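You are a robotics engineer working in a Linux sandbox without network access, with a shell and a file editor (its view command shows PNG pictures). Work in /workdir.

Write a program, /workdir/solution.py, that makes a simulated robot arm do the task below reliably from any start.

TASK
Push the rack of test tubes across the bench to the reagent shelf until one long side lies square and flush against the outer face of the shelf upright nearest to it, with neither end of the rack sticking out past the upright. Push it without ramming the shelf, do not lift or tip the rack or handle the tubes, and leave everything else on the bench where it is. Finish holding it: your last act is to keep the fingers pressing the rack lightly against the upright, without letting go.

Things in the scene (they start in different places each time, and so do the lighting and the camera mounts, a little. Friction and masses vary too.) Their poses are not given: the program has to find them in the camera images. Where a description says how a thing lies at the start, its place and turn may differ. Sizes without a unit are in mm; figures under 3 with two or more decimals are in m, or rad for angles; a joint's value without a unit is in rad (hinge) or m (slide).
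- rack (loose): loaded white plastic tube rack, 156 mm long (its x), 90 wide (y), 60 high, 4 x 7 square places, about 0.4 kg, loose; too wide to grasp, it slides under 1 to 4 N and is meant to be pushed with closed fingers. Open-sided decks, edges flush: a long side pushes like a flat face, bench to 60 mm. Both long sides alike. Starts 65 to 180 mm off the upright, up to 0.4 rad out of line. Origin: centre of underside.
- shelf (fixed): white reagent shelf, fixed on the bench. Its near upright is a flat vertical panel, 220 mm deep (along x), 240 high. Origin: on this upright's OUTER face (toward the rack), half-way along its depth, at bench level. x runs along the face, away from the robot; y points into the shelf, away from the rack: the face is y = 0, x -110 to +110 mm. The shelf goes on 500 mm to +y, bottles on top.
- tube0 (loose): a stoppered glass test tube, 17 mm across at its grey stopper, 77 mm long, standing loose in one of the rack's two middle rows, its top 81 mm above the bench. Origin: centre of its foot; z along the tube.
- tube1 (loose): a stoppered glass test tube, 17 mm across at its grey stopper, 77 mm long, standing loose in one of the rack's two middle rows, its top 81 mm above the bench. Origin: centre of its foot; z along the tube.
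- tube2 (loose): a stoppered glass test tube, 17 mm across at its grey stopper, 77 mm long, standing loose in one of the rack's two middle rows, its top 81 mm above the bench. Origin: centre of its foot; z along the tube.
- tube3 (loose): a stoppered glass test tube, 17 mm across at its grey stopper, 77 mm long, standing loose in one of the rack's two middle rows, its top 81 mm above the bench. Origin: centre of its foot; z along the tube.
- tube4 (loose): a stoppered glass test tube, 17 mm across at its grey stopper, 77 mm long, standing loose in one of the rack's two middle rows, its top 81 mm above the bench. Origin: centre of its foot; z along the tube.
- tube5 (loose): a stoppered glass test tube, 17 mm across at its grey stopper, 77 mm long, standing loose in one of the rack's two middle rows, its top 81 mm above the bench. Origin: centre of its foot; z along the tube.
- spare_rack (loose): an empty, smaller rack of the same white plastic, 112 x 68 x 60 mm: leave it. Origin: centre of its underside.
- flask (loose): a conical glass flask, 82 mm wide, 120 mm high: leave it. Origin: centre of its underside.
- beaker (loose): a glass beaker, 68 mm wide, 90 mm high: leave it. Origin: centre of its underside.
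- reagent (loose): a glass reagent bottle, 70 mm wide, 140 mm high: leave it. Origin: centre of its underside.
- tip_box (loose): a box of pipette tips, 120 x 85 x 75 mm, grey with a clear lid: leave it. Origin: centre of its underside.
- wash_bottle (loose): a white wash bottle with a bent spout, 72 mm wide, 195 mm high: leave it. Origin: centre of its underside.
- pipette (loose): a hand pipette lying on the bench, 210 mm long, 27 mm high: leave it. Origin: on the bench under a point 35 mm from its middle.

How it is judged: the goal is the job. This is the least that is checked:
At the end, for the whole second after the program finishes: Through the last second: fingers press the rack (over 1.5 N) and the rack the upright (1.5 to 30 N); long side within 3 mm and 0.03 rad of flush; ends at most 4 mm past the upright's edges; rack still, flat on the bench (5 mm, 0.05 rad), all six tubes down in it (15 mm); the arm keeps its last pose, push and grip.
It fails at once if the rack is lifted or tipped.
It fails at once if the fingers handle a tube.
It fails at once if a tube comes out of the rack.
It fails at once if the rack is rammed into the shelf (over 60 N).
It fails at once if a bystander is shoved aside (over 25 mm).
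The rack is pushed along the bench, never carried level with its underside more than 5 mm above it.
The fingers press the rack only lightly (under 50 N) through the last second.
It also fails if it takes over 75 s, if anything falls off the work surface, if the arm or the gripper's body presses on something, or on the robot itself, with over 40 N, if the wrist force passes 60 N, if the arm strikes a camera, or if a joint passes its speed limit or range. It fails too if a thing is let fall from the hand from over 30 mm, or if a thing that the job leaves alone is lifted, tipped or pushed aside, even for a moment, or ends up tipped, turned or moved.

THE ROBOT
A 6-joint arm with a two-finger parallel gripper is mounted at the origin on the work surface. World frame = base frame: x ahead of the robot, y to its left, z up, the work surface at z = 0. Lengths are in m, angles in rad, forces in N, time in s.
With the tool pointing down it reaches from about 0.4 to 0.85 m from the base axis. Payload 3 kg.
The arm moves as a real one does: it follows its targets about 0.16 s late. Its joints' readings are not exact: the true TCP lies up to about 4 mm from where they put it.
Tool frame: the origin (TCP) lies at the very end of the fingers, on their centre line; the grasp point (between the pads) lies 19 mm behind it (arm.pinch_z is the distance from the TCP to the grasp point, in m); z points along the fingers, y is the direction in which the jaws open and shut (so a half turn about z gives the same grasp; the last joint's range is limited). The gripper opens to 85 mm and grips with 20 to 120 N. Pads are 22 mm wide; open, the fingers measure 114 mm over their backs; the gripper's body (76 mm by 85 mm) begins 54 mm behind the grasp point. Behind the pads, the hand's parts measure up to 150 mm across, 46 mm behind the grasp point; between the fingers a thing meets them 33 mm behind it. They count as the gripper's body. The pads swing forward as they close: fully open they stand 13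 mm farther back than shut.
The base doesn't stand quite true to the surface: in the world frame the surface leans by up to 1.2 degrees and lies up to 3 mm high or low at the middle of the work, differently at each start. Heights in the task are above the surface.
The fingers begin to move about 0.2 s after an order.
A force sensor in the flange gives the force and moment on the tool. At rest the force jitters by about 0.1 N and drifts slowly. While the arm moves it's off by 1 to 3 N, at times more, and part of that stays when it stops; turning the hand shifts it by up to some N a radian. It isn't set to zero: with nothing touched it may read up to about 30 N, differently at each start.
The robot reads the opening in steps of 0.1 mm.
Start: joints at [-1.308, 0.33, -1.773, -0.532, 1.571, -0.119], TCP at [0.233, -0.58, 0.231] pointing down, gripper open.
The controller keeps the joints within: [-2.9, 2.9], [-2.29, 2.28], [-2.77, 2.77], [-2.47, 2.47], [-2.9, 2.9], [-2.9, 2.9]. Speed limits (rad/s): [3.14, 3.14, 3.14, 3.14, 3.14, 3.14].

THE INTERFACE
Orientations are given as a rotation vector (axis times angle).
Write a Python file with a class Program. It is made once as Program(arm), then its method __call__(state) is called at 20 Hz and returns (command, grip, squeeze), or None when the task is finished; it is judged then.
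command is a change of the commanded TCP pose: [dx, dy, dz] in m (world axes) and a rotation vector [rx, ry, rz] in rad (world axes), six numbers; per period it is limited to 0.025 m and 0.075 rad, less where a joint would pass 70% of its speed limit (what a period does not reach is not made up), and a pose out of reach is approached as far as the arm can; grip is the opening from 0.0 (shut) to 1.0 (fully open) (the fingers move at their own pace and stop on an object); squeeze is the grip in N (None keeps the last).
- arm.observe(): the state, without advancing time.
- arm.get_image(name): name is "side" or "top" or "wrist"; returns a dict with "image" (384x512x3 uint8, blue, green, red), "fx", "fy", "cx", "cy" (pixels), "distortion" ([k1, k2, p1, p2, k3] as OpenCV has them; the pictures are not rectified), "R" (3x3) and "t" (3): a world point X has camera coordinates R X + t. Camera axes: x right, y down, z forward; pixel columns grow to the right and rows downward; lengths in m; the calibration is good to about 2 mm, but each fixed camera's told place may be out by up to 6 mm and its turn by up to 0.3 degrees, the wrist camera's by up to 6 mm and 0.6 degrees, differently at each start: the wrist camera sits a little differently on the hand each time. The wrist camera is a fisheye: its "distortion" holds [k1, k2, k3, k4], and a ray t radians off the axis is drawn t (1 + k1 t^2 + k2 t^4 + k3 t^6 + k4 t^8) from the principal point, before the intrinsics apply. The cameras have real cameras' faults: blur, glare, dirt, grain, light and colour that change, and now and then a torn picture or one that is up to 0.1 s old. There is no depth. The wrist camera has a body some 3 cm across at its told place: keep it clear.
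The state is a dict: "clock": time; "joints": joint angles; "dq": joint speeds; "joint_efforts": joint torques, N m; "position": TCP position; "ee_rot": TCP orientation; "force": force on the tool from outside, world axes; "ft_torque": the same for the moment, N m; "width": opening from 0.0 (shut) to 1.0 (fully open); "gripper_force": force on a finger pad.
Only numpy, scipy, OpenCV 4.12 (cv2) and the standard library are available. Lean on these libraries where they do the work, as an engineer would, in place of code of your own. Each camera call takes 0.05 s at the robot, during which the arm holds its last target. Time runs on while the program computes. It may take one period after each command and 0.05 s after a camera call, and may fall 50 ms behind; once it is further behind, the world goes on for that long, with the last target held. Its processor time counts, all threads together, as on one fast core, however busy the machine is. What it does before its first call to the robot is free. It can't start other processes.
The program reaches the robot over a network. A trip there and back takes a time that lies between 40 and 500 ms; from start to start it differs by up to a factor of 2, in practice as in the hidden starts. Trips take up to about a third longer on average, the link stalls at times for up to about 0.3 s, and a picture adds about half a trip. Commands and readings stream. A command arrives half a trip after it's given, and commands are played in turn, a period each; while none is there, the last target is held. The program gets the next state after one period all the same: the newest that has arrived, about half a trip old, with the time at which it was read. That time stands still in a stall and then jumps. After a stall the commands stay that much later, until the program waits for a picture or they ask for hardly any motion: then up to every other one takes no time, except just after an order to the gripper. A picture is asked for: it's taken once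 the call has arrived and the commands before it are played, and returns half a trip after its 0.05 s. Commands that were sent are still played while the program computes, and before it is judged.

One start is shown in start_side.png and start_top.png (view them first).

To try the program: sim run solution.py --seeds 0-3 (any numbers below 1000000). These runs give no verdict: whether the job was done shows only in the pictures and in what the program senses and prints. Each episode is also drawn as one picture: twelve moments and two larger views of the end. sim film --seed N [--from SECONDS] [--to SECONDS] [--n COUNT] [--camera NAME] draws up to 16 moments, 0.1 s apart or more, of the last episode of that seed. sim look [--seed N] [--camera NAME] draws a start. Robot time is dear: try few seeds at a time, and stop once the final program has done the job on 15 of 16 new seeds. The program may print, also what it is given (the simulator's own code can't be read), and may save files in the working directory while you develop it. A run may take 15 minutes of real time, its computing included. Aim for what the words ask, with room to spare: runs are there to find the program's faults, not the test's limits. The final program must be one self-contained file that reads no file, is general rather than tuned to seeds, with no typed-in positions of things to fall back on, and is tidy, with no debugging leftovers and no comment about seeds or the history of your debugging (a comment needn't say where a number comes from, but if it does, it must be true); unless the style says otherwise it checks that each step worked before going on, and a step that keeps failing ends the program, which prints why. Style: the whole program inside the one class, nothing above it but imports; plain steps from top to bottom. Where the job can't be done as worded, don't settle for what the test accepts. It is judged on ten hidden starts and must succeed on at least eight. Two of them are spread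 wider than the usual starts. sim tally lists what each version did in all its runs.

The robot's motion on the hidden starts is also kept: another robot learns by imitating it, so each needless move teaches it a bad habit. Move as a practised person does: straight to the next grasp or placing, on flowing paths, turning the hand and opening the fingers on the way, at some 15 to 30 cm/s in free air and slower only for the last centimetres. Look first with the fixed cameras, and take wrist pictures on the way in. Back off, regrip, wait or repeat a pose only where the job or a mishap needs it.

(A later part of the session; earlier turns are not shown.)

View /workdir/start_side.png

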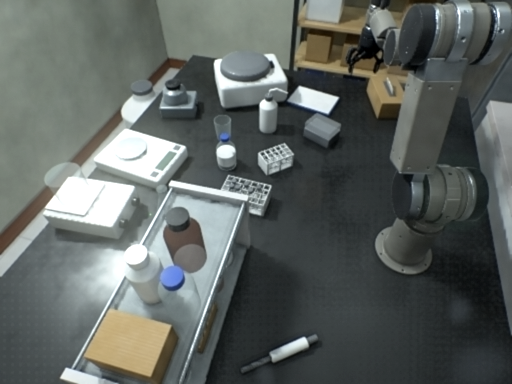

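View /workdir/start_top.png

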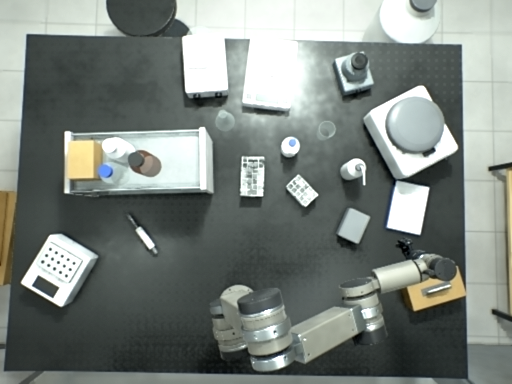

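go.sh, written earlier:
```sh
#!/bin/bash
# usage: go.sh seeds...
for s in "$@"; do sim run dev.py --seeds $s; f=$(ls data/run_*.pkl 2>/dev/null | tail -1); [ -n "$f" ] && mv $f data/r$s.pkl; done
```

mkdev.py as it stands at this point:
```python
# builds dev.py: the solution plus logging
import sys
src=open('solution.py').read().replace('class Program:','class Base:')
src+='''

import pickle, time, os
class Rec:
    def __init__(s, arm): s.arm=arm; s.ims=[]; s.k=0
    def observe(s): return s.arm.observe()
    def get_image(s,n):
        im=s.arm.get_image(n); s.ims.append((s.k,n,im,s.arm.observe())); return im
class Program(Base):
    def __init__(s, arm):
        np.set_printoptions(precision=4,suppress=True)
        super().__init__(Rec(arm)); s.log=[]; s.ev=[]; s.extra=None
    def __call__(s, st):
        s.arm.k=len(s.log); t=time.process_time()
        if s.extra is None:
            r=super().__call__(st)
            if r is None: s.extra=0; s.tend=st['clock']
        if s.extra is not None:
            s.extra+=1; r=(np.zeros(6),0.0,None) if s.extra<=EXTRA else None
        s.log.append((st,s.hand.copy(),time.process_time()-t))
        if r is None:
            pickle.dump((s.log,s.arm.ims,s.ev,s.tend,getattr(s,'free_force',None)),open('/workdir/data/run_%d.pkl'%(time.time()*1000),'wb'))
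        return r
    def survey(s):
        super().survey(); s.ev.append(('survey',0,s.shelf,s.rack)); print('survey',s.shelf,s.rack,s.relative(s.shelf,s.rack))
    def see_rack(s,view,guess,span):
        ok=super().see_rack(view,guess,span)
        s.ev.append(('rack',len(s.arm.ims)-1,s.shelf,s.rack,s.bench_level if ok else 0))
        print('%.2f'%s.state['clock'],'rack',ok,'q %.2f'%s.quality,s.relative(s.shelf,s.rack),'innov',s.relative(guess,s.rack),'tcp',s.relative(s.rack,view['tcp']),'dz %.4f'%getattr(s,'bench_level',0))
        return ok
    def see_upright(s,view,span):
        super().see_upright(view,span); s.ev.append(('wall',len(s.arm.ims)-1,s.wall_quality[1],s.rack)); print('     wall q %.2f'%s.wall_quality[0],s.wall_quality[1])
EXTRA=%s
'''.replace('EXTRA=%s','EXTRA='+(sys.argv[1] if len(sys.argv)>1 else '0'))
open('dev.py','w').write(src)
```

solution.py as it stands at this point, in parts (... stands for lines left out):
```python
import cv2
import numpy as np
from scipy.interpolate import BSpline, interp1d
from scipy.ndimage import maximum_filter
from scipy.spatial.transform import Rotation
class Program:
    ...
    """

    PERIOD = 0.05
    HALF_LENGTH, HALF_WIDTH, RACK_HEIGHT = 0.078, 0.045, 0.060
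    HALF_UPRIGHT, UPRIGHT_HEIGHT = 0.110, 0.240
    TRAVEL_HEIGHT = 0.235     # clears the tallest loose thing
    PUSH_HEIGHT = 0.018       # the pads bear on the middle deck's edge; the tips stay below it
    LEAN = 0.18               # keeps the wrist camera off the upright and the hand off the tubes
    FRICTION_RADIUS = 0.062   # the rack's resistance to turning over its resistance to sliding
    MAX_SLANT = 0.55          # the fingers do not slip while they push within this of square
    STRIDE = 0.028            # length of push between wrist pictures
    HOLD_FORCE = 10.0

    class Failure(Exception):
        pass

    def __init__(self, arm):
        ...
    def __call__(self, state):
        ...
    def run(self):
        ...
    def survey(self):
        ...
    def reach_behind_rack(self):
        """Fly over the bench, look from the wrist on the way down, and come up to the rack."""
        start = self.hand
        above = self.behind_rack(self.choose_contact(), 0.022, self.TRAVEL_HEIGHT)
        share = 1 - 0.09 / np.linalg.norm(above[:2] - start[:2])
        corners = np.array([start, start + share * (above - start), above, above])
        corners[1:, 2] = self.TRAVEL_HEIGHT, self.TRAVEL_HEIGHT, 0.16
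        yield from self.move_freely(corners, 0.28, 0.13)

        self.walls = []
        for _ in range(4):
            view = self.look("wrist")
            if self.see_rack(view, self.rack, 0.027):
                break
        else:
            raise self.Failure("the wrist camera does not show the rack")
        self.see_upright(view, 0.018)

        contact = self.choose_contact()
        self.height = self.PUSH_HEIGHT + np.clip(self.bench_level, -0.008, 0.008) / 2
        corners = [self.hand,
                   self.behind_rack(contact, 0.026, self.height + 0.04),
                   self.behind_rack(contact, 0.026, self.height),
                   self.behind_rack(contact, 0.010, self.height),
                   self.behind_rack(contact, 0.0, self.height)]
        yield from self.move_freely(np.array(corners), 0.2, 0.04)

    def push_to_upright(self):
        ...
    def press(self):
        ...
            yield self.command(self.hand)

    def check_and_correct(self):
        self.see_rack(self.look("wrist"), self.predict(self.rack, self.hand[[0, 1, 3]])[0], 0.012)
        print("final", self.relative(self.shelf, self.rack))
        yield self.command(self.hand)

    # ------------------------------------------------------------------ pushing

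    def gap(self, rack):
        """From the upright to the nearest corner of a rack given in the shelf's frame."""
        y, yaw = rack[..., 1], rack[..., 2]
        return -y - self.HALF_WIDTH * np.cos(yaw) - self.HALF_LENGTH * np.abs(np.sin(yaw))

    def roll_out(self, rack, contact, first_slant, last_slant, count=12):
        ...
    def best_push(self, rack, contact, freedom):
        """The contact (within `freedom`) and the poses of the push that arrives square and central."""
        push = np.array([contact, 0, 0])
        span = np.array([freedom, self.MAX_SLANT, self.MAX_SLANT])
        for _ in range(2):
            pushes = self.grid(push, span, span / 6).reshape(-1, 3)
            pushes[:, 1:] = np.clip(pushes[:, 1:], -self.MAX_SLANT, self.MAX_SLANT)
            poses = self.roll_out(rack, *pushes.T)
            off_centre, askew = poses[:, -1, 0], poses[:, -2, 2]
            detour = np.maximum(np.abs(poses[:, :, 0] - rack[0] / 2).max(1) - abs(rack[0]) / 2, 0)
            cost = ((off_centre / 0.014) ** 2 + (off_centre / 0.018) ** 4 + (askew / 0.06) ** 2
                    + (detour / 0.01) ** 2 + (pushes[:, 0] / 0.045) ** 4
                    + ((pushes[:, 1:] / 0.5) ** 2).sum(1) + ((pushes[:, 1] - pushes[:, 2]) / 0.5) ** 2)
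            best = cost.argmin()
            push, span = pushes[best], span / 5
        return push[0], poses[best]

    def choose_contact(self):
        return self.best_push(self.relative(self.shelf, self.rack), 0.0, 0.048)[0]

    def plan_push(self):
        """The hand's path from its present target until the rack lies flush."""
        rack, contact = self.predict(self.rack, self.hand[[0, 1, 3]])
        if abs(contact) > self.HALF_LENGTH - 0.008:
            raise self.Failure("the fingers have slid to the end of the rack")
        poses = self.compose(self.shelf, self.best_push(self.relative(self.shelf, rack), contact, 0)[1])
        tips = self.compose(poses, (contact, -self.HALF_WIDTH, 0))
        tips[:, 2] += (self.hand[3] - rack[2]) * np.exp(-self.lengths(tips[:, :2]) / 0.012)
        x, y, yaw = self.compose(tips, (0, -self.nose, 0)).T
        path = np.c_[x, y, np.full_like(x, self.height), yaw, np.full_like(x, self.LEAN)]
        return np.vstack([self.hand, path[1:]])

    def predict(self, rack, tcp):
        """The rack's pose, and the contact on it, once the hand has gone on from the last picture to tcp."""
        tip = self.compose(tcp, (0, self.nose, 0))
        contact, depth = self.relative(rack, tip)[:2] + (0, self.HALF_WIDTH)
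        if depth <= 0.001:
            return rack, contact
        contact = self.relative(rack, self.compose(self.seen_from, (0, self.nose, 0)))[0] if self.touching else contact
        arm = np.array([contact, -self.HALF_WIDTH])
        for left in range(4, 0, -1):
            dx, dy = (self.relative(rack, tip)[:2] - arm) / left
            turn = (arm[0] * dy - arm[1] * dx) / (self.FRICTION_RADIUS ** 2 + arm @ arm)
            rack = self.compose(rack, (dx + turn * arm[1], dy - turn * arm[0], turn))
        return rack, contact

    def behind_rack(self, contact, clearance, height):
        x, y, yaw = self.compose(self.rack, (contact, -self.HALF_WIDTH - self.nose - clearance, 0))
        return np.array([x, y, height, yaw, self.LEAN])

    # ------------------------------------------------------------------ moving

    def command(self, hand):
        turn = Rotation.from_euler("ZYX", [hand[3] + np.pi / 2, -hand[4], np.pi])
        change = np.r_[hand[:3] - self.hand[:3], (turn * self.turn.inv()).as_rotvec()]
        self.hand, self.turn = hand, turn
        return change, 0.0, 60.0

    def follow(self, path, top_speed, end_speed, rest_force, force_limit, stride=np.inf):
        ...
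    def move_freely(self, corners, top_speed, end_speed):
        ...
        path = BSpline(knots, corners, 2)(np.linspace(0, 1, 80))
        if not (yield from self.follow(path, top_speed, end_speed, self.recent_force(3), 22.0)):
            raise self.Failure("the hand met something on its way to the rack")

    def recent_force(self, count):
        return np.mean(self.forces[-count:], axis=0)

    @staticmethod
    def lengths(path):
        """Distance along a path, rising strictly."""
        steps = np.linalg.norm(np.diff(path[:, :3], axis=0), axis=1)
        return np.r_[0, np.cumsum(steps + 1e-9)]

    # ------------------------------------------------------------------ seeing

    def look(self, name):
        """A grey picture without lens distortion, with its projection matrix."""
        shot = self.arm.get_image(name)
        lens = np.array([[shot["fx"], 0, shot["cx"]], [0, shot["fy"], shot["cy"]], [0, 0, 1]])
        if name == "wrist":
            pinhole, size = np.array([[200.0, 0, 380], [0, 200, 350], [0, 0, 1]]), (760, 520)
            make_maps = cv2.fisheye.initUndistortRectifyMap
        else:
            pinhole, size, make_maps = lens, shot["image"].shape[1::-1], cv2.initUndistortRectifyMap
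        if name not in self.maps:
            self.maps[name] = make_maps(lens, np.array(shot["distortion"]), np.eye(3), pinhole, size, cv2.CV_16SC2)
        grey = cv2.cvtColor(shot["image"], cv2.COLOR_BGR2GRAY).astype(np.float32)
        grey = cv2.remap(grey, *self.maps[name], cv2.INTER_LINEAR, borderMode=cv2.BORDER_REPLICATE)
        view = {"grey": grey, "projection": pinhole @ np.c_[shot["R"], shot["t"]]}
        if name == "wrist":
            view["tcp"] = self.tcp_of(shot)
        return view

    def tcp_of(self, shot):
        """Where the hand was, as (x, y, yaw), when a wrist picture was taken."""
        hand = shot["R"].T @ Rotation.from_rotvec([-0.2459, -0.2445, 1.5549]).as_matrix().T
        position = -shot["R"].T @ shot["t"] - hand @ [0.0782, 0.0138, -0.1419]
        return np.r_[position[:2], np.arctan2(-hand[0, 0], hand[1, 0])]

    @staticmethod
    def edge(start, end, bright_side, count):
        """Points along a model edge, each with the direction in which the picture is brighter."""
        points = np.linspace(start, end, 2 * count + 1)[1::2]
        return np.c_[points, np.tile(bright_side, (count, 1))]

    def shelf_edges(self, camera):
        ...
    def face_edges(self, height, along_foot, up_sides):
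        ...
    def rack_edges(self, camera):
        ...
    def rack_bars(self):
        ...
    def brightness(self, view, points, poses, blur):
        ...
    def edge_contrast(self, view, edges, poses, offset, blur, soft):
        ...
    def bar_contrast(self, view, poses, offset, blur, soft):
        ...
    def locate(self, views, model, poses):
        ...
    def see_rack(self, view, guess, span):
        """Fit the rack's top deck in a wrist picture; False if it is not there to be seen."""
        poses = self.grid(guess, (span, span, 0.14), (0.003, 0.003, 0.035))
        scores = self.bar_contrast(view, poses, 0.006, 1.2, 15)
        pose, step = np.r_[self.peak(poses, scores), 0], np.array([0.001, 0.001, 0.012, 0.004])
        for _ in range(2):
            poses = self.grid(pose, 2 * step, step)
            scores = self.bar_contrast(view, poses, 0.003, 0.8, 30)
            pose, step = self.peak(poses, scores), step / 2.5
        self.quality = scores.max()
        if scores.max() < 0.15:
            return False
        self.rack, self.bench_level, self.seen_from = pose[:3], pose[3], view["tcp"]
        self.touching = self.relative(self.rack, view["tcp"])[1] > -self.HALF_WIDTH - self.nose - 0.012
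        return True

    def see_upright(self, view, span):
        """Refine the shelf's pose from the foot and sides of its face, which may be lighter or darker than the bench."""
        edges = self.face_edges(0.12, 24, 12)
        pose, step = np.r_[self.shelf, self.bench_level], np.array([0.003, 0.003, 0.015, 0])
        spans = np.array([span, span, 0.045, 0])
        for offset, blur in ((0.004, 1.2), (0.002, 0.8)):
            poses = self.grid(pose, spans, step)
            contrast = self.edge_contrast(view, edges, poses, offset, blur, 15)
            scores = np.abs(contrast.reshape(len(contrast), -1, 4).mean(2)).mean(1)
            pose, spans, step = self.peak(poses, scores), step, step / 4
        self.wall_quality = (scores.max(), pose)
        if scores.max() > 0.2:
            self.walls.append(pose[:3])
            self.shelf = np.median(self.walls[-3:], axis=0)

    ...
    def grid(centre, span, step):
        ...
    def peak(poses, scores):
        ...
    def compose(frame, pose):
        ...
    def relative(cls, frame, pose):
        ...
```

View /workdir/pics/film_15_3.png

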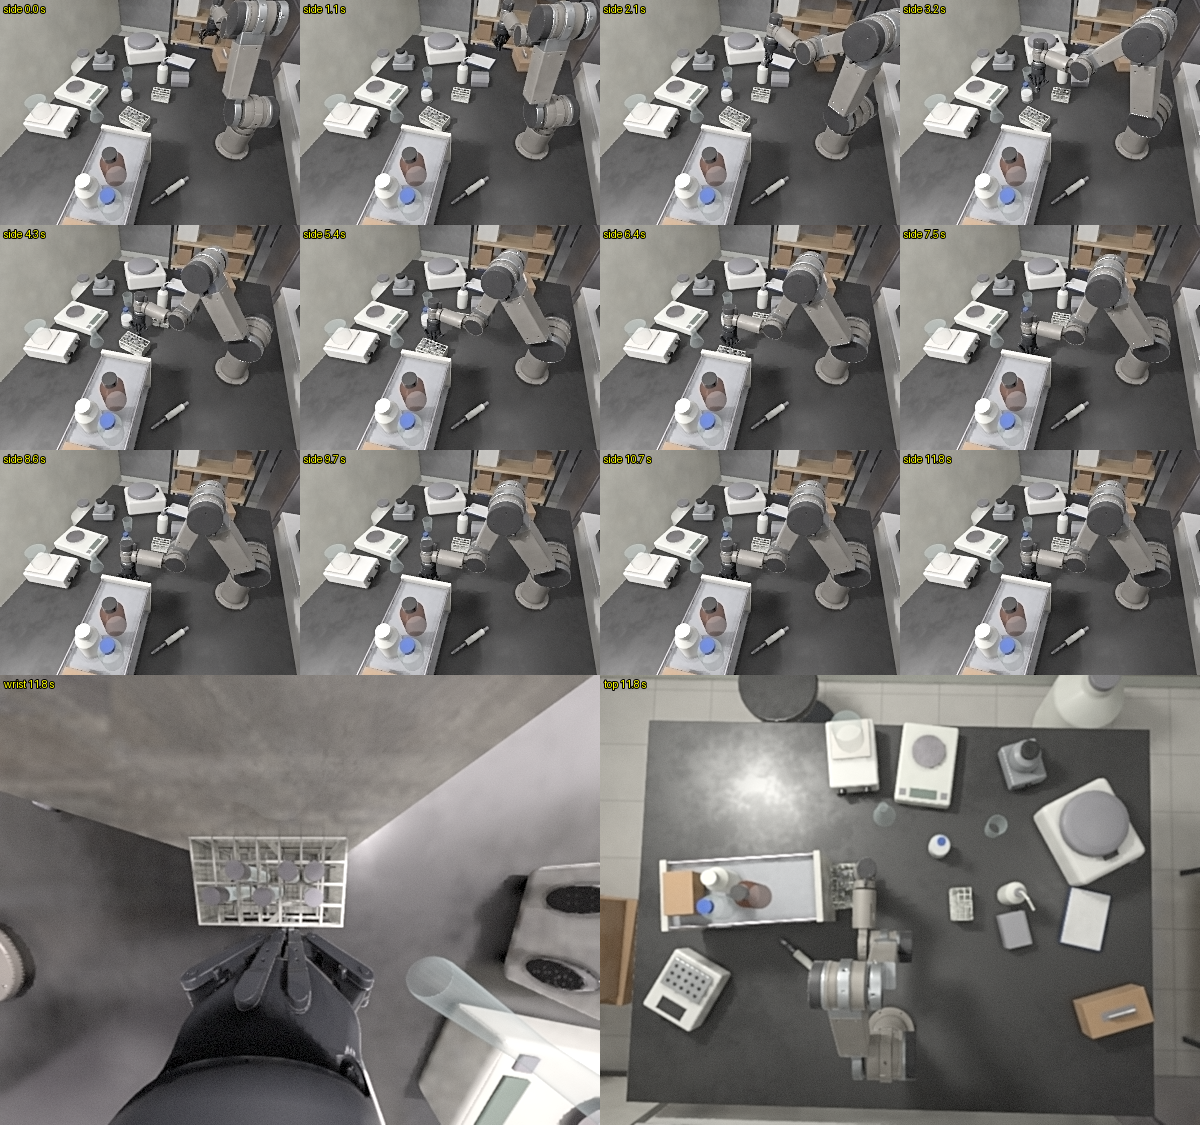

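```bash
cd /workdir; python3 - <<'E'
s=open('solution.py').read()
a=s.index("    STRIDE = 0.028"); b=s.index("    # ------------------------------------------------------------------ pushing")
s=s[:a]+'''    STRIDE = 0.045            # longest push between wrist pictures
    HOLD_FORCE = 11.0
    STIFFNESS = 8000.0        # of the arm against the upright, N/m

    class Failure(Exception):
        pass

    def __init__(self, arm):
        self.arm = arm
        self.maps = {}
        self.forces = []
        self.shelf_fits = []
        self.speed = 0.0
        self.nose = 0.010     # from the TCP forward to where the pads touch the rack
        self.steps = self.run()

    def __call__(self, state):
        self.state = state
        self.forces.append(np.array(state["force"]))
        try:
            return next(self.steps, None)
        except self.Failure as why:
            print("Stopped:", why)
            return None

    # ------------------------------------------------------------------ the job

    def run(self):
        self.take_bearings()
        self.survey()
        yield from self.reach_behind_rack()
        yield from self.push_to_upright()
        yield from self.hold_flush()

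    def take_bearings(self):
        """Note where the hand starts and where its TCP lies in the wrist camera's frame."""
        self.turn = Rotation.from_rotvec(self.state["ee_rot"])
        front = self.turn.apply([1, 0, 0])
        self.hand = np.r_[self.state["position"], np.arctan2(-front[0], front[1]), 0.0]
        view = self.look("wrist")
        self.tcp_in_camera = view["R"] @ self.hand[:3] + view["t"]
        self.front_in_camera = view["R"] @ front

    def survey(self):
        """Find the shelf, then the rack in front of it, with the fixed cameras."""
        for _ in range(3):
            views = {name: self.look(name) for name in ("top", "side")}
            poses = self.grid((0.58, 0.25, 0), (0.22, 0.25, 0.42), (0.01, 0.01, 0.07))
            self.shelf = self.locate(views, self.shelf_edges, poses)
            if self.shelf is None:
                continue
            poses = self.grid((0, -0.19, 0), (0.12, 0.10, 0.6), (0.008, 0.008, 0.1))
            self.rack = self.locate(views, self.rack_edges, self.compose(self.shelf, poses))
            if self.rack is not None:
                return
        raise self.Failure("the fixed cameras do not show the shelf and the rack")

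    def reach_behind_rack(self):
        """Fly over the bench, look from the wrist on the way down, and come up to the rack."""
        start = self.hand
        above = self.behind_rack(self.choose_contact(), 0.026, self.TRAVEL_HEIGHT)
        distance = np.linalg.norm(above[:2] - start[:2])
        corners = np.array([start, above + (start - above) * 0.09 / distance, above, above])
        corners[1:, 2] = self.TRAVEL_HEIGHT, self.TRAVEL_HEIGHT, 0.16
        top_speed = min(0.28, self.TURN_RATE * distance / abs(above[3] - start[3]))
        yield from self.move_freely(corners, top_speed, 0.13)

        # A picture that puts the bench far off its level is probably an old one: take another.
        for attempt in range(4):
            view = self.look("wrist")
            span = 0.042 if attempt > 1 else 0.027
            if self.see_rack(view, self.rack, span) and (attempt or abs(self.bench_level) < 0.009):
                break
        else:
            raise self.Failure("the wrist camera does not show the rack")
        self.see_upright(view, 0.018)

        # The camera's measure of the bench's level and the nominal level are about equally good.
        self.height = self.PUSH_HEIGHT + self.bench_level / 2
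        contact = self.choose_contact()
        corners = [self.hand,
                   self.behind_rack(contact, 0.026, self.height + 0.04),
                   self.behind_rack(contact, 0.026, self.height),
                   self.behind_rack(contact, 0.010, self.height),
                   self.behind_rack(contact, 0.0, self.height)]
        yield from self.move_freely(np.array(corners), 0.2, 0.04)
        self.seen_from = self.hand[[0, 1, 3]]
        self.free_force = self.recent_force(5)

    def push_to_upright(self):
        """Steer the rack to the upright, planning the rest of the push anew at each picture."""
        longest, last_stretch, misses = 0.028, 0.030, 0
        for _ in range(12):
            path = self.plan_push()
            before_last = self.lengths(path)[-1] - last_stretch
            if before_last < 0.012:
                yield from self.follow(path, 0.07, 0.008, self.recent_force(8), 5.0)
                return
            stride = min(longest, before_last / np.ceil(before_last / self.STRIDE))
            if not (yield from self.follow(path, 0.07, 0.008, self.free_force, 14.0, stride)):
                yield from self.ease_off()
                raise self.Failure("the push is blocked short of the upright")

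            view = self.look("wrist")
            if self.see_rack(view, self.predict(self.tcp_of(view))[0], 0.015):
                longest, misses = self.STRIDE, 0
                self.nose = -self.relative(self.rack, self.seen_from)[1] - self.HALF_WIDTH
                if not -0.005 < self.nose < 0.025:
                    raise self.Failure("the rack is not at the fingertips")
                if self.gap(self.relative(self.shelf, self.rack)) > 0.04:
                    self.see_upright(view, 0.009)
            else:
                longest, misses = self.STRIDE / 2, misses + 1
                if misses == 4:
                    raise self.Failure("lost sight of the rack while pushing it")
        raise self.Failure("the rack does not come any nearer to the upright")

    def hold_flush(self):
        """Press the rack home and check it; if it lies askew or sticks out, work it along the upright."""
        slack = self.HALF_UPRIGHT - self.HALF_LENGTH
        for tries_left in (3, 2, 1, 0):
            yield from self.press()
            guess = self.predict(self.hand[[0, 1, 3]])[0]
            if not any(self.see_rack(self.look("wrist"), guess, 0.015) for _ in range(3)):
                raise self.Failure("pressing, but the wrist camera does not show the rack")
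            x, y, yaw = self.relative(self.shelf, self.rack)
            report = f"{x * 1000:+.0f} mm off centre, {yaw:+.3f} rad off square"
            if -y - self.HALF_WIDTH > 0.008 + self.HALF_LENGTH * abs(yaw):
                raise self.Failure("the rack has stuck short of the upright")
            shift = 0.0
            if abs(x) > slack - 0.002:
                shift -= x - np.sign(x) * (slack - 0.010)
            if abs(yaw) > 0.03:
                shift -= 2 * self.HALF_WIDTH * yaw
            if not shift:
                print(f"Holding the rack flush with {self.pressure(3):.0f} N, {report}")
                return
            if not tries_left or abs(self.relative(self.rack, self.seen_from)[0] + shift) > self.HALF_LENGTH:
                raise self.Failure(f"the rack stays {report}")
            path = np.array([self.hand, self.shifted(shift, 0)])
            yield from self.follow(path, 0.03, 0.008, self.free_force, 28.0)

    def press(self):
        """Creep on until the rack stops, then trim the push to the holding force."""
        for _ in range(8):
            for _ in range(100):
                if self.pressure(1) > 6.0:
                    break
                yield self.command(self.shifted(0, np.clip(0.003 - self.lead(), 0, 0.005 * self.PERIOD)))
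            else:
                raise self.Failure("the rack does not meet the upright")
            yield from self.ease_off()
            yield from self.settle()
            if abs(self.pressure(3) - self.HOLD_FORCE) < 4.0:
                return
            yield self.command(self.shifted(0, (self.HOLD_FORCE - self.pressure(3)) / self.STIFFNESS))
            yield from self.settle()
            if abs(self.pressure(3) - self.HOLD_FORCE) < 4.0:
                return
        raise self.Failure("the pressing force does not settle")

    def ease_off(self):
        """Take back the part of the push that the lagging arm has not yet made."""
        yield self.command(self.shifted(0, min(0.002 - self.lead(), 0)))

    def settle(self):
        """Hold still until the last command has taken effect and the force is steady."""
        since = self.state["clock"]
        for _ in range(30):
            yield self.command(self.hand)
            if self.state["clock"] - since > 0.45 and abs(self.pressure(2) - self.pressure(5)) < 0.5:
                return

'''+s[b:]
s=s.replace("    LEAN = 0.18 ","    TURN_RATE = 1.3           # of the hand in flight, rad/s\n    LEAN = 0.18 ")
a=s.index("    def predict("); b=s.index("    def behind_rack")
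s=s[:a]+'''    def predict(self, tcp):
        """The rack's pose, and the contact on it, once the hand has pushed on from the last picture to tcp."""
        rack, tip = self.rack, self.compose(tcp, (0, self.nose, 0))
        contact = self.relative(rack, self.compose(self.seen_from, (0, self.nose, 0)))[0]
        lever = np.array([contact, -self.HALF_WIDTH])
        for steps_left in range(6, 0, -1):
            dx, dy = (self.relative(rack, tip)[:2] - lever) / steps_left
            turn = (lever[0] * dy - lever[1] * dx) / (self.FRICTION_RADIUS ** 2 + lever @ lever)
            rack = self.compose(rack, (dx + turn * lever[1], dy - turn * lever[0], turn))
        return rack, contact

'''+s[b:]
s=s.replace("self.predict(self.rack, self.hand[[0, 1, 3]])","self.predict(self.hand[[0, 1, 3]])")
s=s.replace("return change, 0.0, 60.0","return change, 0.0, 30.0")
s=s.replace('''    @staticmethod
    def lengths(''','''    def inward(self):
        return np.array([-np.sin(self.shelf[2]), np.cos(self.shelf[2]), 0])

    def pressure(self, count):
        """How hard the fingers push toward the upright, over the last few readings."""
        return (self.free_force - self.recent_force(count)) @ self.inward()

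    def lead(self):
        """How far the target is ahead of the hand, toward the upright."""
        return (self.hand[:3] - self.state["position"]) @ self.inward()

    def shifted(self, along, inward):
        """The hand's target, moved along the upright and toward it."""
        return self.hand + np.r_[self.compose((0, 0, self.shelf[2]), (along, inward, 0))[:2], 0, 0, 0]

    @staticmethod
    def lengths(''')
a=s.index('        view = {"grey"'); b=s.index("    @staticmethod\n    def edge(")
s=s[:a]+'''        return {"grey": grey, "R": shot["R"], "t": shot["t"], "projection": pinhole @ np.c_[shot["R"], shot["t"]]}

    def tcp_of(self, view):
        """Where the hand was, as (x, y, yaw), when a wrist picture was taken."""
        position = view["R"].T @ (self.tcp_in_camera - view["t"])
        front = view["R"].T @ self.front_in_camera
        return np.r_[position[:2], np.arctan2(-front[0], front[1])]

'''+s[b:]
s=s.replace("        self.quality = scores.max()\n","")
s=s.replace("""pose[3], view["tcp"]
        self.touching = self.relative(self.rack, view["tcp"])[1] > -self.HALF_WIDTH - self.nose - 0.012
""","pose[3], self.tcp_of(view)\n")
s=s.replace("        self.wall_quality = (scores.max(), pose)\n","").replace("self.walls","self.shelf_fits")
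open('solution.py','w').write(s)
d=open('mkdev.py').read()
d=d.replace("    def survey(s):","    def peak(s,poses,scores):\n        p=Base.peak(poses,scores); s.quality=scores.max(); s.wall_quality=(scores.max(),p); return p\n    def survey(s):").replace("view['tcp']","s.tcp_of(view)")
open('mkdev.py','w').write(d)
E
cat > h2d.py <<'E'
# planar stand-in for the robot: quasi-static rack, two-cornered fingertip, wall with friction
import numpy as np, math, sys, io, contextlib
from multiprocessing import Pool
from solution import Program
np.set_printoptions(precision=3,suppress=True)
class W:
    def __init__(s,rng,ext):
        u=rng.uniform
        if ext: s.q=[rng.choice([-1,1])*u(.05,.08),-u(.135,.17),rng.choice([-1,1])*u(.3,.45)]
        else: s.q=[u(-.065,.065),-u(.14,.225),u(-.4,.4)]
        s.q0=list(s.q); s.c=u(.052,.075); s.mf=u(.45,1.); s.mw=u(.25,.9); s.F=u(1,4); s.bias=rng.normal(0,.003,2).clip(-.007,.007)
        s.com=rng.normal(0,.002); s.anch={}; s.f=np.zeros(3); s.rng=rng; s.peak=0; s.out=0
    def contact(s,key,depth,tan,mu,K):
        if depth<=0: s.anch.pop(key,None); return 0,0
        N=K*depth; a=s.anch.setdefault(key,tan); T=K*(tan-a)
        if abs(T)>mu*N: T=math.copysign(mu*N,T); s.anch[key]=tan-T/K
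        return N,T
    def step(s,h):
        x,y,t=s.q;c,n=math.cos(t),math.sin(t);fx=fy=m=0;gx=gy=0
        hc,hn=math.cos(h[3]),math.sin(h[3])
        if h[2]<.05:
          for k in(-.007,.007):
            px=h[0]+hc*k-hn*.0095-x;py=h[1]+hn*k+hc*.0095-y;u=c*px+n*py;v=-n*px+c*py
            N,T=s.contact(k,v+.045 if abs(u)<.078 else 0,u,s.mf,4000)
            ax,ay=c*T-n*N,n*T+c*N;gx+=ax;gy+=ay;m+=(px-s.com)*ay-py*ax
        fx,fy=gx,gy;s.wall=0
        for k in(-.078,.078):
            px=c*k-n*.045;py=n*k+c*.045
            N,T=s.contact(k,y+py,x+px,s.mw,10000);fx-=T;fy-=N;m+=(px-s.com)*-N+py*T;s.wall+=N
        s.f=np.array([-gx,-gy,0]);s.peak=max(s.peak,s.wall)
        L=math.sqrt(fx*fx+fy*fy+(m/s.c)**2)
        if L>s.F:
            g=(1-s.F/L)/(14000 if not s.wall else 70000);s.q=[x+g*fx,y+g*fy,t+g*m/s.c**2]
class P(Program):
    def take_bearings(s):
        from scipy.spatial.transform import Rotation
        s.hand=np.array([-.3,-.8,.23,-2.7,0]);s.turn=Rotation.identity()
    def survey(s): s.shelf=np.zeros(3);s.rack=np.array(s.w.q)+s.w.rng.normal(0,.004,3)
    def look(s,n): s.pics+=1;s.run_for(.13);return {'tcp':s.real[[0,1,3]].copy()}
    def tcp_of(s,v): return v['tcp']
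    def see_rack(s,v,g,span):
        s.rack=np.array(s.w.q)+np.r_[s.w.bias,0]+s.w.rng.normal(0,1,3)*[.0004,.0004,.004];s.bench_level=0;s.seen_from=v['tcp'];return True
    def see_upright(s,v,span): s.shelf=np.r_[s.w.bias,0]+s.werr
    def run_for(s,T):
        for i in range(int(T/.001)):
            s.t+=.001;s.hist.append(s.hand);s.real=s.real+(s.hist[-110]-s.real)*.001/.07
            if s.real[2]<.05:
                s.w.step(s.real)
def ep(a):
    seed,ext=a;rng=np.random.default_rng(seed);w=W(rng,ext);p=P(None);p.w=w;p.pics=0;p.t=0;p.werr=rng.normal(0,1,3)*[.002,.0015,.008]
    p.real=np.array([-.3,-.8,.23,-2.7,0]);p.hist=[p.real]*200;sts=[]
    o=io.StringIO();first=None;press=p.press
    def pr():
        nonlocal first
        yield from press()
        if first is None: first=list(w.q)
    p.press=pr
    with contextlib.redirect_stdout(o):
        while p.t<40:
            sts.append({'clock':p.t,'position':p.real[:3]+[0,0,0],'force':w.f+rng.normal(0,.3,3)})
            if p(sts[max(-3,-len(sts))]) is None: break
            p.run_for(.05)
    p.run_for(1)
    ok=abs(w.q[0])<.034 and abs(w.q[2])<.02 and 3<w.wall<25
    return ok,np.array(w.q0),np.array(first or [9,9,9]),np.array(w.q),w.wall,w.peak,p.t,w.mf,w.mw,w.c,w.bias,o.getvalue().strip()
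if __name__=='__main__':
  for ext in(0,1):
    R=Pool(4).map(ep,[(i,ext) for i in range(int(sys.argv[1]))])
    print('ext',ext,'ok',np.mean([r[0] for r in R]),'|x| pct',np.percentile([abs(r[2][0]) for r in R],[50,90,97]),'|th|',np.percentile([abs(r[2][2]) for r in R],[50,90,97]),'wall',np.percentile([r[4] for r in R],[0,50,100]),'peak',max(r[5] for r in R),'t',np.percentile([r[6] for r in R],[50,100]))
    for r in [r for r in R if not r[0] or r[-1].startswith('Stop')][:14]: print('  ',r[0],r[1],r[2],r[3],np.array(r[4:10]),r[10],r[11])
E
time OMP_NUM_THREADS=1 OPENBLAS_NUM_THREADS=1 python3 h2d.py 200
```

```text
ext 0 ok 0.96 |x| pct [0.006 0.016 0.02 ] |th| [0.002 0.016 0.029] wall [ 4.505 10.686 15.697] peak 17.514415507003804 t [ 9.54 11.56]
   False [ 0.037 -0.191  0.168] [ 0.02  -0.046 -0.025] [ 0.02  -0.046 -0.025] [8.945 8.945 9.28  0.797 0.888 0.054] [-0.003 -0.001] Holding the rack flush with 10 N, +20 mm off centre, -0.012 rad off square
   False [ 0.044 -0.141 -0.215] [ 0.003 -0.046  0.028] [ 0.003 -0.046  0.028] [7.648 7.648 9.05  0.844 0.452 0.055] [0.003 0.001] Holding the rack flush with 10 N, +4 mm off centre, +0.027 rad off square
   False [ 0.037 -0.187 -0.205] [-0.008 -0.047  0.035] [-0.008 -0.047  0.035] [8.24  8.83  8.93  0.625 0.504 0.06 ] [ 0.003 -0.005] Holding the rack flush with 11 N, -9 mm off centre, +0.026 rad off square
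   False [ 0.031 -0.142 -0.371] [ 0.01  -0.046  0.031] [ 0.01  -0.046  0.031] [8.798 8.798 9.1   0.772 0.396 0.066] [0.    0.003] Holding the rack flush with 11 N, +11 mm off centre, +0.029 rad off square
   False [-0.044 -0.19   0.259] [ 0.008 -0.047 -0.028] [ 0.008 -0.047 -0.028] [6.432 6.432 9.83  0.827 0.552 0.059] [ 0.004 -0.006] Holding the rack flush with 10 N, +3 mm off centre, -0.022 rad off square
   False [ 0.018 -0.224 -0.323] [ 0.006 -0.046  0.021] [ 0.006 -0.046  0.021] [ 7.051  7.051 10.23   0.668  0.384  0.064] [0.002 0.005] Holding the rack flush with 10 N, +4 mm off centre, +0.012 rad off square
   False [ 0.024 -0.145 -0.224] [-0.002 -0.047  0.041] [-0.002 -0.047  0.041] [7.545 7.545 9.    0.547 0.778 0.056] [ 0.002 -0.001] Holding the rack flush with 11 N, -2 mm off centre, +0.028 rad off square
   False [-0.047 -0.14  -0.322] [-0.018 -0.046  0.027] [-0.018 -0.046  0.027] [11.508 11.508  8.35   0.591  0.741  0.054] [0.005 0.005] Holding the rack flush with 15 N, -16 mm off centre, +0.027 rad off square
ext 1 ok 0.905 |x| pct [0.016 0.033 0.039] |th| [0.003 0.046 0.067] wall [ 4.047  9.594 16.751] peak 17.724298767423512 t [ 9.515 15.19 ]
   True [-0.079 -0.14   0.442] [-0.035 -0.048 -0.054] [-0.032 -0.045  0.001] [ 7.448  9.414 14.34   0.683  0.788  0.059] [0.001 0.001] Stopped: the rack stays -34 mm off centre, +0.009 rad off square
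   False [ 0.08  -0.146 -0.418] [ 0.046 -0.046  0.03 ] [ 0.044 -0.045 -0.003] [ 9.677 10.272 14.74   0.665  0.535  0.072] [0.003 0.004] Stopped: the rack stays +43 mm off centre, -0.015 rad off square
   False [ 0.064 -0.139 -0.378] [ 0.036 -0.045  0.013] [ 0.035 -0.044 -0.002] [10.173 10.173 14.09   0.489  0.314  0.061] [-0.003  0.003] Stopped: the rack stays +35 mm off centre, +0.007 rad off square
   True [ 0.065 -0.153 -0.34 ] [ 0.03  -0.045  0.012] [ 0.028 -0.044 -0.003] [10.826 10.826 14.49   0.461  0.506  0.055] [ 0.002 -0.002] Stopped: the rack stays +31 mm off centre, +0.012 rad off square
   False [-0.062 -0.166 -0.361] [ 0.005 -0.046 -0.02 ] [ 0.005 -0.046 -0.02 ] [4.854 4.854 8.9   0.731 0.598 0.068] [-0.003  0.001] Holding the rack flush with 8 N, +6 mm off centre, -0.009 rad off square
   False [-0.07  -0.137  0.405] [-0.038 -0.045 -0.004] [-0.038 -0.044  0.005] [10.289 10.65  13.79   0.698  0.887  0.059] [0.002 0.004] Stopped: the rack stays -40 mm off centre, +0.007 rad off square
   False [ 0.076 -0.144 -0.331] [ 0.039 -0.048  0.054] [ 0.036 -0.044 -0.005] [13.896 13.896 15.19   0.527  0.448  0.071] [-0.001 -0.001] Stopped: the rack stays +36 mm off centre, -0.007 rad off square
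   False [-0.072 -0.162  0.343] [-0.022 -0.047 -0.033] [-0.022 -0.047 -0.033] [8.962 8.962 9.55  0.959 0.584 0.068] [-0.004 -0.006] Holding the rack flush with 13 N, -22 mm off centre, -0.028 rad off square
   True [-0.08  -0.142  0.376] [-0.038 -0.052 -0.096] [-0.033 -0.044  0.003] [13.406 13.858 14.19   0.545  0.489  0.057] [0.004 0.007] Stopped: the rack stays -34 mm off centre, +0.015 rad off square
   True [ 0.066 -0.162 -0.395] [ 0.032 -0.045  0.005] [ 0.031 -0.044 -0.003] [11.422 11.629 14.09   0.475  0.59   0.057] [-0.002 -0.001] Stopped: the rack stays +31 mm off centre, -0.003 rad off square
   True [ 0.059 -0.144 -0.448] [ 0.033 -0.046  0.02 ] [ 0.031 -0.045 -0.003] [ 9.066  9.231 14.69   0.468  0.806  0.057] [-0.003 -0.004] Stopped: the rack stays +34 mm off centre, +0.006 rad off square
   True [ 0.071 -0.159 -0.403] [ 0.03  -0.045  0.016] [ 0.029 -0.045 -0.001] [ 9.063  9.28  13.89   0.517  0.362  0.067] [ 0.005 -0.003] Stopped: the rack stays +31 mm off centre, -0.012 rad off square
   True [ 0.057 -0.141 -0.429] [ 0.032 -0.045  0.002] [ 0.032 -0.045 -0.   ] [ 8.202  8.296 14.09   0.507  0.438  0.072] [-0.006  0.003] Stopped: the rack stays +34 mm off centre, -0.006 rad off square
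   False [-0.08  -0.138  0.376] [-0.042 -0.047 -0.036] [-0.04  -0.044  0.003] [13.053 13.082 13.49   0.563  0.824  0.061] [0.005 0.002] Stopped: the rack stays -35 mm off centre, +0.017 rad off square

real	0m18.557s
user	1m2.264s
sys	0m1.555s
```

```bash
cd /workdir; python3 - <<'E'
s=open('solution.py').read()
s=s.replace("HOLD_FORCE = 11.0","HOLD_FORCE = 12.0")
s=s.replace("""            off_centre, askew = poses[:, -1, 0], poses[:, -2, 2]
""","""            # The rack swings home most easily if the corner far from the fingers arrives first.
            off_centre, askew = poses[:, -1, 0], poses[:, -2, 2] + 0.03 * np.tanh(pushes[:, 0] / 0.02)
""")
s=s.replace("(askew / 0.06)","(askew / 0.04)")
s=s.replace("0.0, 0.048)[0]","0.0, 0.051)[0]")
a=s.index("            shift = 0.0\n"); b=s.index("    def press(")
s=s[:a]+'''            sticks_out = abs(x) > slack - 0.002
            if not sticks_out and abs(yaw) < (0.018 if tries_left == 3 else 0.028):
                print(f"Holding the rack flush with {self.pressure(3):.0f} N, {report}")
                return
            along = -2 * self.HALF_WIDTH * yaw - sticks_out * (x - np.sign(x) * (slack - 0.010))
            if not tries_left or abs(self.relative(self.rack, self.seen_from)[0] + along) > self.HALF_LENGTH:
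                raise self.Failure(f"the rack stays {report}")
            path = np.array([self.hand, self.shifted(along, self.HALF_LENGTH * abs(yaw) / 2)])
            yield from self.follow(path, 0.03, 0.008, self.free_force, 24.0)

'''+s[b:]
open('solution.py','w').write(s)
E
OMP_NUM_THREADS=1 OPENBLAS_NUM_THREADS=1 python3 h2d.py 300; python3 mkdev.py 20; ./go.sh 0 6 9 11
```

```text
ext 0 ok 0.98 |x| pct [0.006 0.016 0.021] |th| [0.002 0.008 0.019] wall [ 5.56  11.229 16.138] peak 19.28113988782315 t [ 9.58 14.26]
   False [-0.044 -0.189 -0.098] [-0.019 -0.046  0.02 ] [-0.019 -0.046  0.02 ] [8.304 8.304 9.13  0.828 0.882 0.059] [ 0.001 -0.006] Holding the rack flush with 12 N, -19 mm off centre, +0.009 rad off square
   False [ 0.024 -0.145 -0.224] [-0.002 -0.046  0.027] [-0.002 -0.046  0.027] [8.242 8.242 9.15  0.547 0.778 0.056] [ 0.002 -0.001] Holding the rack flush with 12 N, -3 mm off centre, +0.013 rad off square
   False [-0.047 -0.14  -0.322] [-0.019 -0.046  0.025] [-0.019 -0.046  0.025] [11.458 11.458  8.4    0.591  0.741  0.054] [0.005 0.005] Holding the rack flush with 15 N, -16 mm off centre, +0.018 rad off square
   False [ 0.004 -0.147  0.392] [-0.004 -0.046  0.024] [-0.004 -0.046  0.024] [6.539 7.455 8.9   0.774 0.828 0.067] [ 0.007 -0.006] Holding the rack flush with 9 N, -2 mm off centre, +0.012 rad off square
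   False [ 0.02  -0.2   -0.076] [-0.015 -0.046  0.024] [-0.015 -0.046  0.024] [6.204 6.204 9.58  0.668 0.793 0.061] [0.005 0.   ] Holding the rack flush with 9 N, -13 mm off centre, +0.016 rad off square
   False [ 0.051 -0.155  0.317] [ 0.009 -0.046  0.022] [ 0.009 -0.046  0.022] [8.069 8.069 8.9   0.632 0.744 0.073] [ 0.003 -0.007] Holding the rack flush with 10 N, +7 mm off centre, +0.016 rad off square
ext 1 ok 0.9366666666666666 |x| pct [0.016 0.035 0.041] |th| [0.003 0.027 0.045] wall [ 5.175 11.932 16.498] peak 18.587358426248173 t [ 9.63 16.24]
   False [-0.079 -0.14   0.442] [-0.039 -0.045 -0.011] [-0.038 -0.044  0.006] [13.897 13.897 14.54   0.683  0.788  0.059] [0.001 0.001] Stopped: the rack stays -39 mm off centre, +0.013 rad off square
   True [-0.06  -0.148  0.356] [-0.032 -0.045  0.   ] [-0.03  -0.044  0.007] [14.72  17.856 14.19   0.798  0.688  0.075] [0.002 0.004] Stopped: the rack stays -32 mm off centre, +0.018 rad off square
   False [ 0.08  -0.146 -0.418] [ 0.048 -0.044  0.006] [ 0.044 -0.044 -0.008] [15.351 18.121 15.44   0.665  0.535  0.072] [0.003 0.004] Stopped: the rack stays +45 mm off centre, -0.015 rad off square
   False [ 0.078 -0.142 -0.327] [ 0.039 -0.049  0.059] [ 0.036 -0.044 -0.005] [13.067 13.067 14.44   0.577  0.686  0.06 ] [-0.     0.003] Stopped: the rack stays +34 mm off centre, -0.007 rad off square
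   False [ 0.064 -0.139 -0.378] [ 0.037 -0.045  0.008] [ 0.036 -0.044 -0.006] [16.112 16.758 15.44   0.489  0.314  0.061] [-0.003  0.003] Stopped: the rack stays +36 mm off centre, +0.002 rad off square
   True [ 0.065 -0.153 -0.34 ] [ 0.03  -0.045  0.011] [ 0.029 -0.044 -0.005] [14.568 16.159 16.24   0.461  0.506  0.055] [ 0.002 -0.002] Stopped: the rack stays +31 mm off centre, +0.009 rad off square
   True [ 0.067 -0.148 -0.348] [ 0.035 -0.044 -0.002] [ 0.034 -0.044 -0.009] [15.04  16.023 14.89   0.985  0.878  0.068] [-0.006 -0.003] Stopped: the rack stays +33 mm off centre, -0.012 rad off square
   False [-0.07  -0.137  0.405] [-0.039 -0.045 -0.004] [-0.037 -0.044  0.008] [14.18  16.552 14.34   0.698  0.887  0.059] [0.002 0.004] Stopped: the rack stays -39 mm off centre, +0.010 rad off square
   False [ 0.076 -0.144 -0.331] [ 0.043 -0.044  0.005] [ 0.042 -0.044 -0.008] [14.788 17.395 16.04   0.527  0.448  0.071] [-0.001 -0.001] Stopped: the rack stays +42 mm off centre, +0.005 rad off square
   False [-0.08  -0.142  0.376] [-0.045 -0.047 -0.034] [-0.042 -0.044  0.007] [12.389 12.389 14.74   0.545  0.489  0.057] [0.004 0.007] Stopped: the rack stays -44 mm off centre, +0.023 rad off square
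   True [ 0.066 -0.162 -0.395] [ 0.032 -0.044  0.004] [ 0.031 -0.044 -0.004] [14.702 15.223 14.54   0.475  0.59   0.057] [-0.002 -0.001] Stopped: the rack stays +30 mm off centre, -0.004 rad off square
   True [ 0.059 -0.144 -0.448] [ 0.033 -0.045  0.018] [ 0.032 -0.044 -0.005] [13.764 15.297 15.34   0.468  0.806  0.057] [-0.003 -0.004] Stopped: the rack stays +35 mm off centre, -0.002 rad off square
   True [ 0.071 -0.159 -0.403] [ 0.031 -0.045  0.015] [ 0.029 -0.044 -0.003] [12.734 12.734 14.04   0.517  0.362  0.067] [ 0.005 -0.003] Stopped: the rack stays +31 mm off centre, -0.002 rad off square
   True [ 0.057 -0.141 -0.429] [ 0.034 -0.045  0.001] [ 0.033 -0.044 -0.003] [13.728 13.728 14.14   0.507  0.438  0.072] [-0.006  0.003] Stopped: the rack stays +35 mm off centre, -0.014 rad off square
seed 0: ran (19.27 s, 0.12 s of it while the program computed)
  peaks (forces smoothed over 0.04 s; joint_speed as a share of its limit): {'wrist_N': 13.54, 'joint_speed': 0.25}
  printed:
    survey [ 0.558  0.216 -0.155] [0.5764 0.0636 0.03  ] [ 0.0417 -0.1477  0.185 ]
    3.34 rack True q 0.24 [ 0.0357 -0.1577  0.2018] innov [-0.0077 -0.0088  0.0168] tcp [ 0.0107 -0.0777 -0.0325] dz 0.0000
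         wall q 0.70 [ 0.5527  0.2077 -0.1138  0.    ]
    5.08 rack True q 0.45 [ 0.0322 -0.1399  0.1427] innov [ 0.0035 -0.0051  0.0048] tcp [-0.0003 -0.0499 -0.0047] dz 0.0024
         wall q 0.53 [ 0.555   0.2077 -0.1138  0.0024]
    5.62 rack True q 0.45 [ 0.0247 -0.1128  0.1076] innov [0. 0. 0.] tcp [-0.0003 -0.0499 -0.0016] dz 0.0024
         wall q 0.63 [ 0.5546  0.2077 -0.125   0.0024]
    6.17 rack True q 0.40 [ 0.0185 -0.0862  0.0706] innov [ 0.     -0.0004  0.    ] tcp [-0.0003 -0.0495 -0.0013] dz 0.0024
    8.25 rack True q 0.23 [ 0.0124 -0.0469 -0.0206] innov [ 0.0013 -0.0023 -0.023 ] tcp [-0.     -0.0492  0.0186] dz 0.0024
    Stopped: the pressing force does not settle
seed 0 drawn, picture: /workdir/pics/film_16_0.png
1 run
seed 6: ran (11.42 s, 0.12 s of it while the program computed)
  peaks (forces smoothed over 0.04 s; joint_speed as a share of its limit): {'wrist_N': 12.84, 'joint_speed': 0.21}
  printed:
    survey [ 0.524  0.242 -0.045] [ 0.5745  0.0673 -0.165 ] [ 0.0583 -0.1723 -0.12  ]
    3.33 rack True q 0.24 [ 0.0593 -0.1738 -0.12  ] innov [ 0.0012 -0.0014  0.    ] tcp [ 0.0245 -0.0839 -0.0127] dz -0.0016
         wall q 0.69 [ 0.521   0.2405 -0.0225 -0.0016]
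    5.23 rack True q 0.39 [ 0.058  -0.1609 -0.0916] innov [ 0.0026 -0.0017  0.0048] tcp [ 0.0241 -0.0534 -0.025 ] dz 0.0040
         wall q 0.61 [ 0.5232  0.239  -0.03    0.004 ]
    5.98 rack True q 0.38 [ 0.0461 -0.1224 -0.0451] innov [ 0.0029 -0.0008  0.0048] tcp [ 0.0212 -0.0527 -0.0063] dz 0.0040
         wall q 0.62 [ 0.5221  0.2397 -0.0262  0.004 ]
    6.71 rack True q 0.36 [ 0.0314 -0.0807  0.0038] innov [0.     0.     0.0072] tcp [ 0.0209 -0.0529 -0.0067] dz 0.0040
    8.94 rack True q 0.23 [ 0.0139 -0.0446  0.0124] innov [-0.0002 -0.001   0.0072] tcp [ 0.0204 -0.0534 -0.0157] dz 0.0056
    Holding the rack flush with 12 N, +14 mm off centre, +0.012 rad off square
seed 6 drawn, picture: /workdir/pics/film_17_6.png
1 run
seed 9: ran (11.59 s, 0.14 s of it while the program computed)
  peaks (forces smoothed over 0.04 s; joint_speed as a share of its limit): {'wrist_N': 12.9, 'joint_speed': 0.25}
  printed:
    survey [0.586 0.25  0.055] [0.6298 0.108  0.4   ] [ 0.0359 -0.1442  0.345 ]
    3.65 rack True q 0.29 [ 0.0072 -0.1567  0.368 ] innov [-0.0312 -0.002   0.023 ] tcp [ 0.0122 -0.0843 -0.0622] dz -0.0064
         wall q 0.58 [ 0.5822  0.2492  0.0888 -0.0064]
    5.50 rack True q 0.36 [ 0.0041 -0.1435  0.2482] innov [ 0.0017 -0.0022 -0.0288] tcp [-0.0171 -0.0534  0.0391] dz -0.0040
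         wall q 0.50 [ 0.5807  0.2485  0.07   -0.004 ]
    6.11 rack True q 0.29 [ 0.0077 -0.1143  0.1104] innov [ 0.0024 -0.0003 -0.0868] tcp [-0.0151 -0.0546  0.0915] dz -0.0056
         wall q 0.49 [ 0.5822  0.2489  0.0794 -0.0056]
    6.67 rack True q 0.27 [ 0.0121 -0.0901  0.0139] innov [ 0.0015 -0.0006 -0.0652] tcp [-0.0137 -0.055   0.0936] dz -0.0056
         wall q 0.54 [ 0.5845  0.2481  0.0944 -0.0056]
    8.78 rack False q -0.00 [ 0.0121 -0.0897  0.0139] innov [-0.0118 -0.0452  0.025 ] tcp [-0.0019 -0.0112 -0.0123] dz -0.0056
    8.78 rack False q -0.00 [ 0.0121 -0.0897  0.0139] innov [-0.0118 -0.0452  0.025 ] tcp [-0.0019 -0.0112 -0.0123] dz -0.0056
    8.78 rack False q -0.00 [ 0.0121 -0.0897  0.0139] innov [-0.0118 -0.0452  0.025 ] tcp [-0.0019 -0.0112 -0.0123] dz -0.0056
    Stopped: pressing, but the wrist camera does not show the rack
seed 9 drawn, picture: /workdir/pics/film_18_9.png
1 run
seed 11: ran (6.53 s, 0.13 s of it while the program computed)
  peaks (forces smoothed over 0.04 s; joint_speed as a share of its limit): {'wrist_N': 1.8, 'joint_speed': 0.35}
  printed:
    survey [ 0.512  0.332 -0.14 ] [ 0.4475  0.195  -0.44  ] [-0.0448 -0.1446 -0.3   ]
    3.57 rack False q 0.12 [-0.0448 -0.1446 -0.3   ] innov [0. 0. 0.] tcp [ 0.0034 -0.0852 -0.013 ] dz 0.0000
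    3.57 rack False q 0.10 [-0.0448 -0.1446 -0.3   ] innov [0. 0. 0.] tcp [ 0.0027 -0.0828 -0.0049] dz 0.0000
    3.57 rack False q 0.06 [-0.0448 -0.1446 -0.3   ] innov [0. 0. 0.] tcp [ 0.0022 -0.0823 -0.0032] dz 0.0000
    3.57 rack False q 0.13 [-0.0448 -0.1446 -0.3   ] innov [0. 0. 0.] tcp [ 0.0012 -0.0817 -0.0015] dz 0.0000
    Stopped: the wrist camera does not show the rack
seed 11 drawn, picture: /workdir/pics/film_19_11.png
1 run
```

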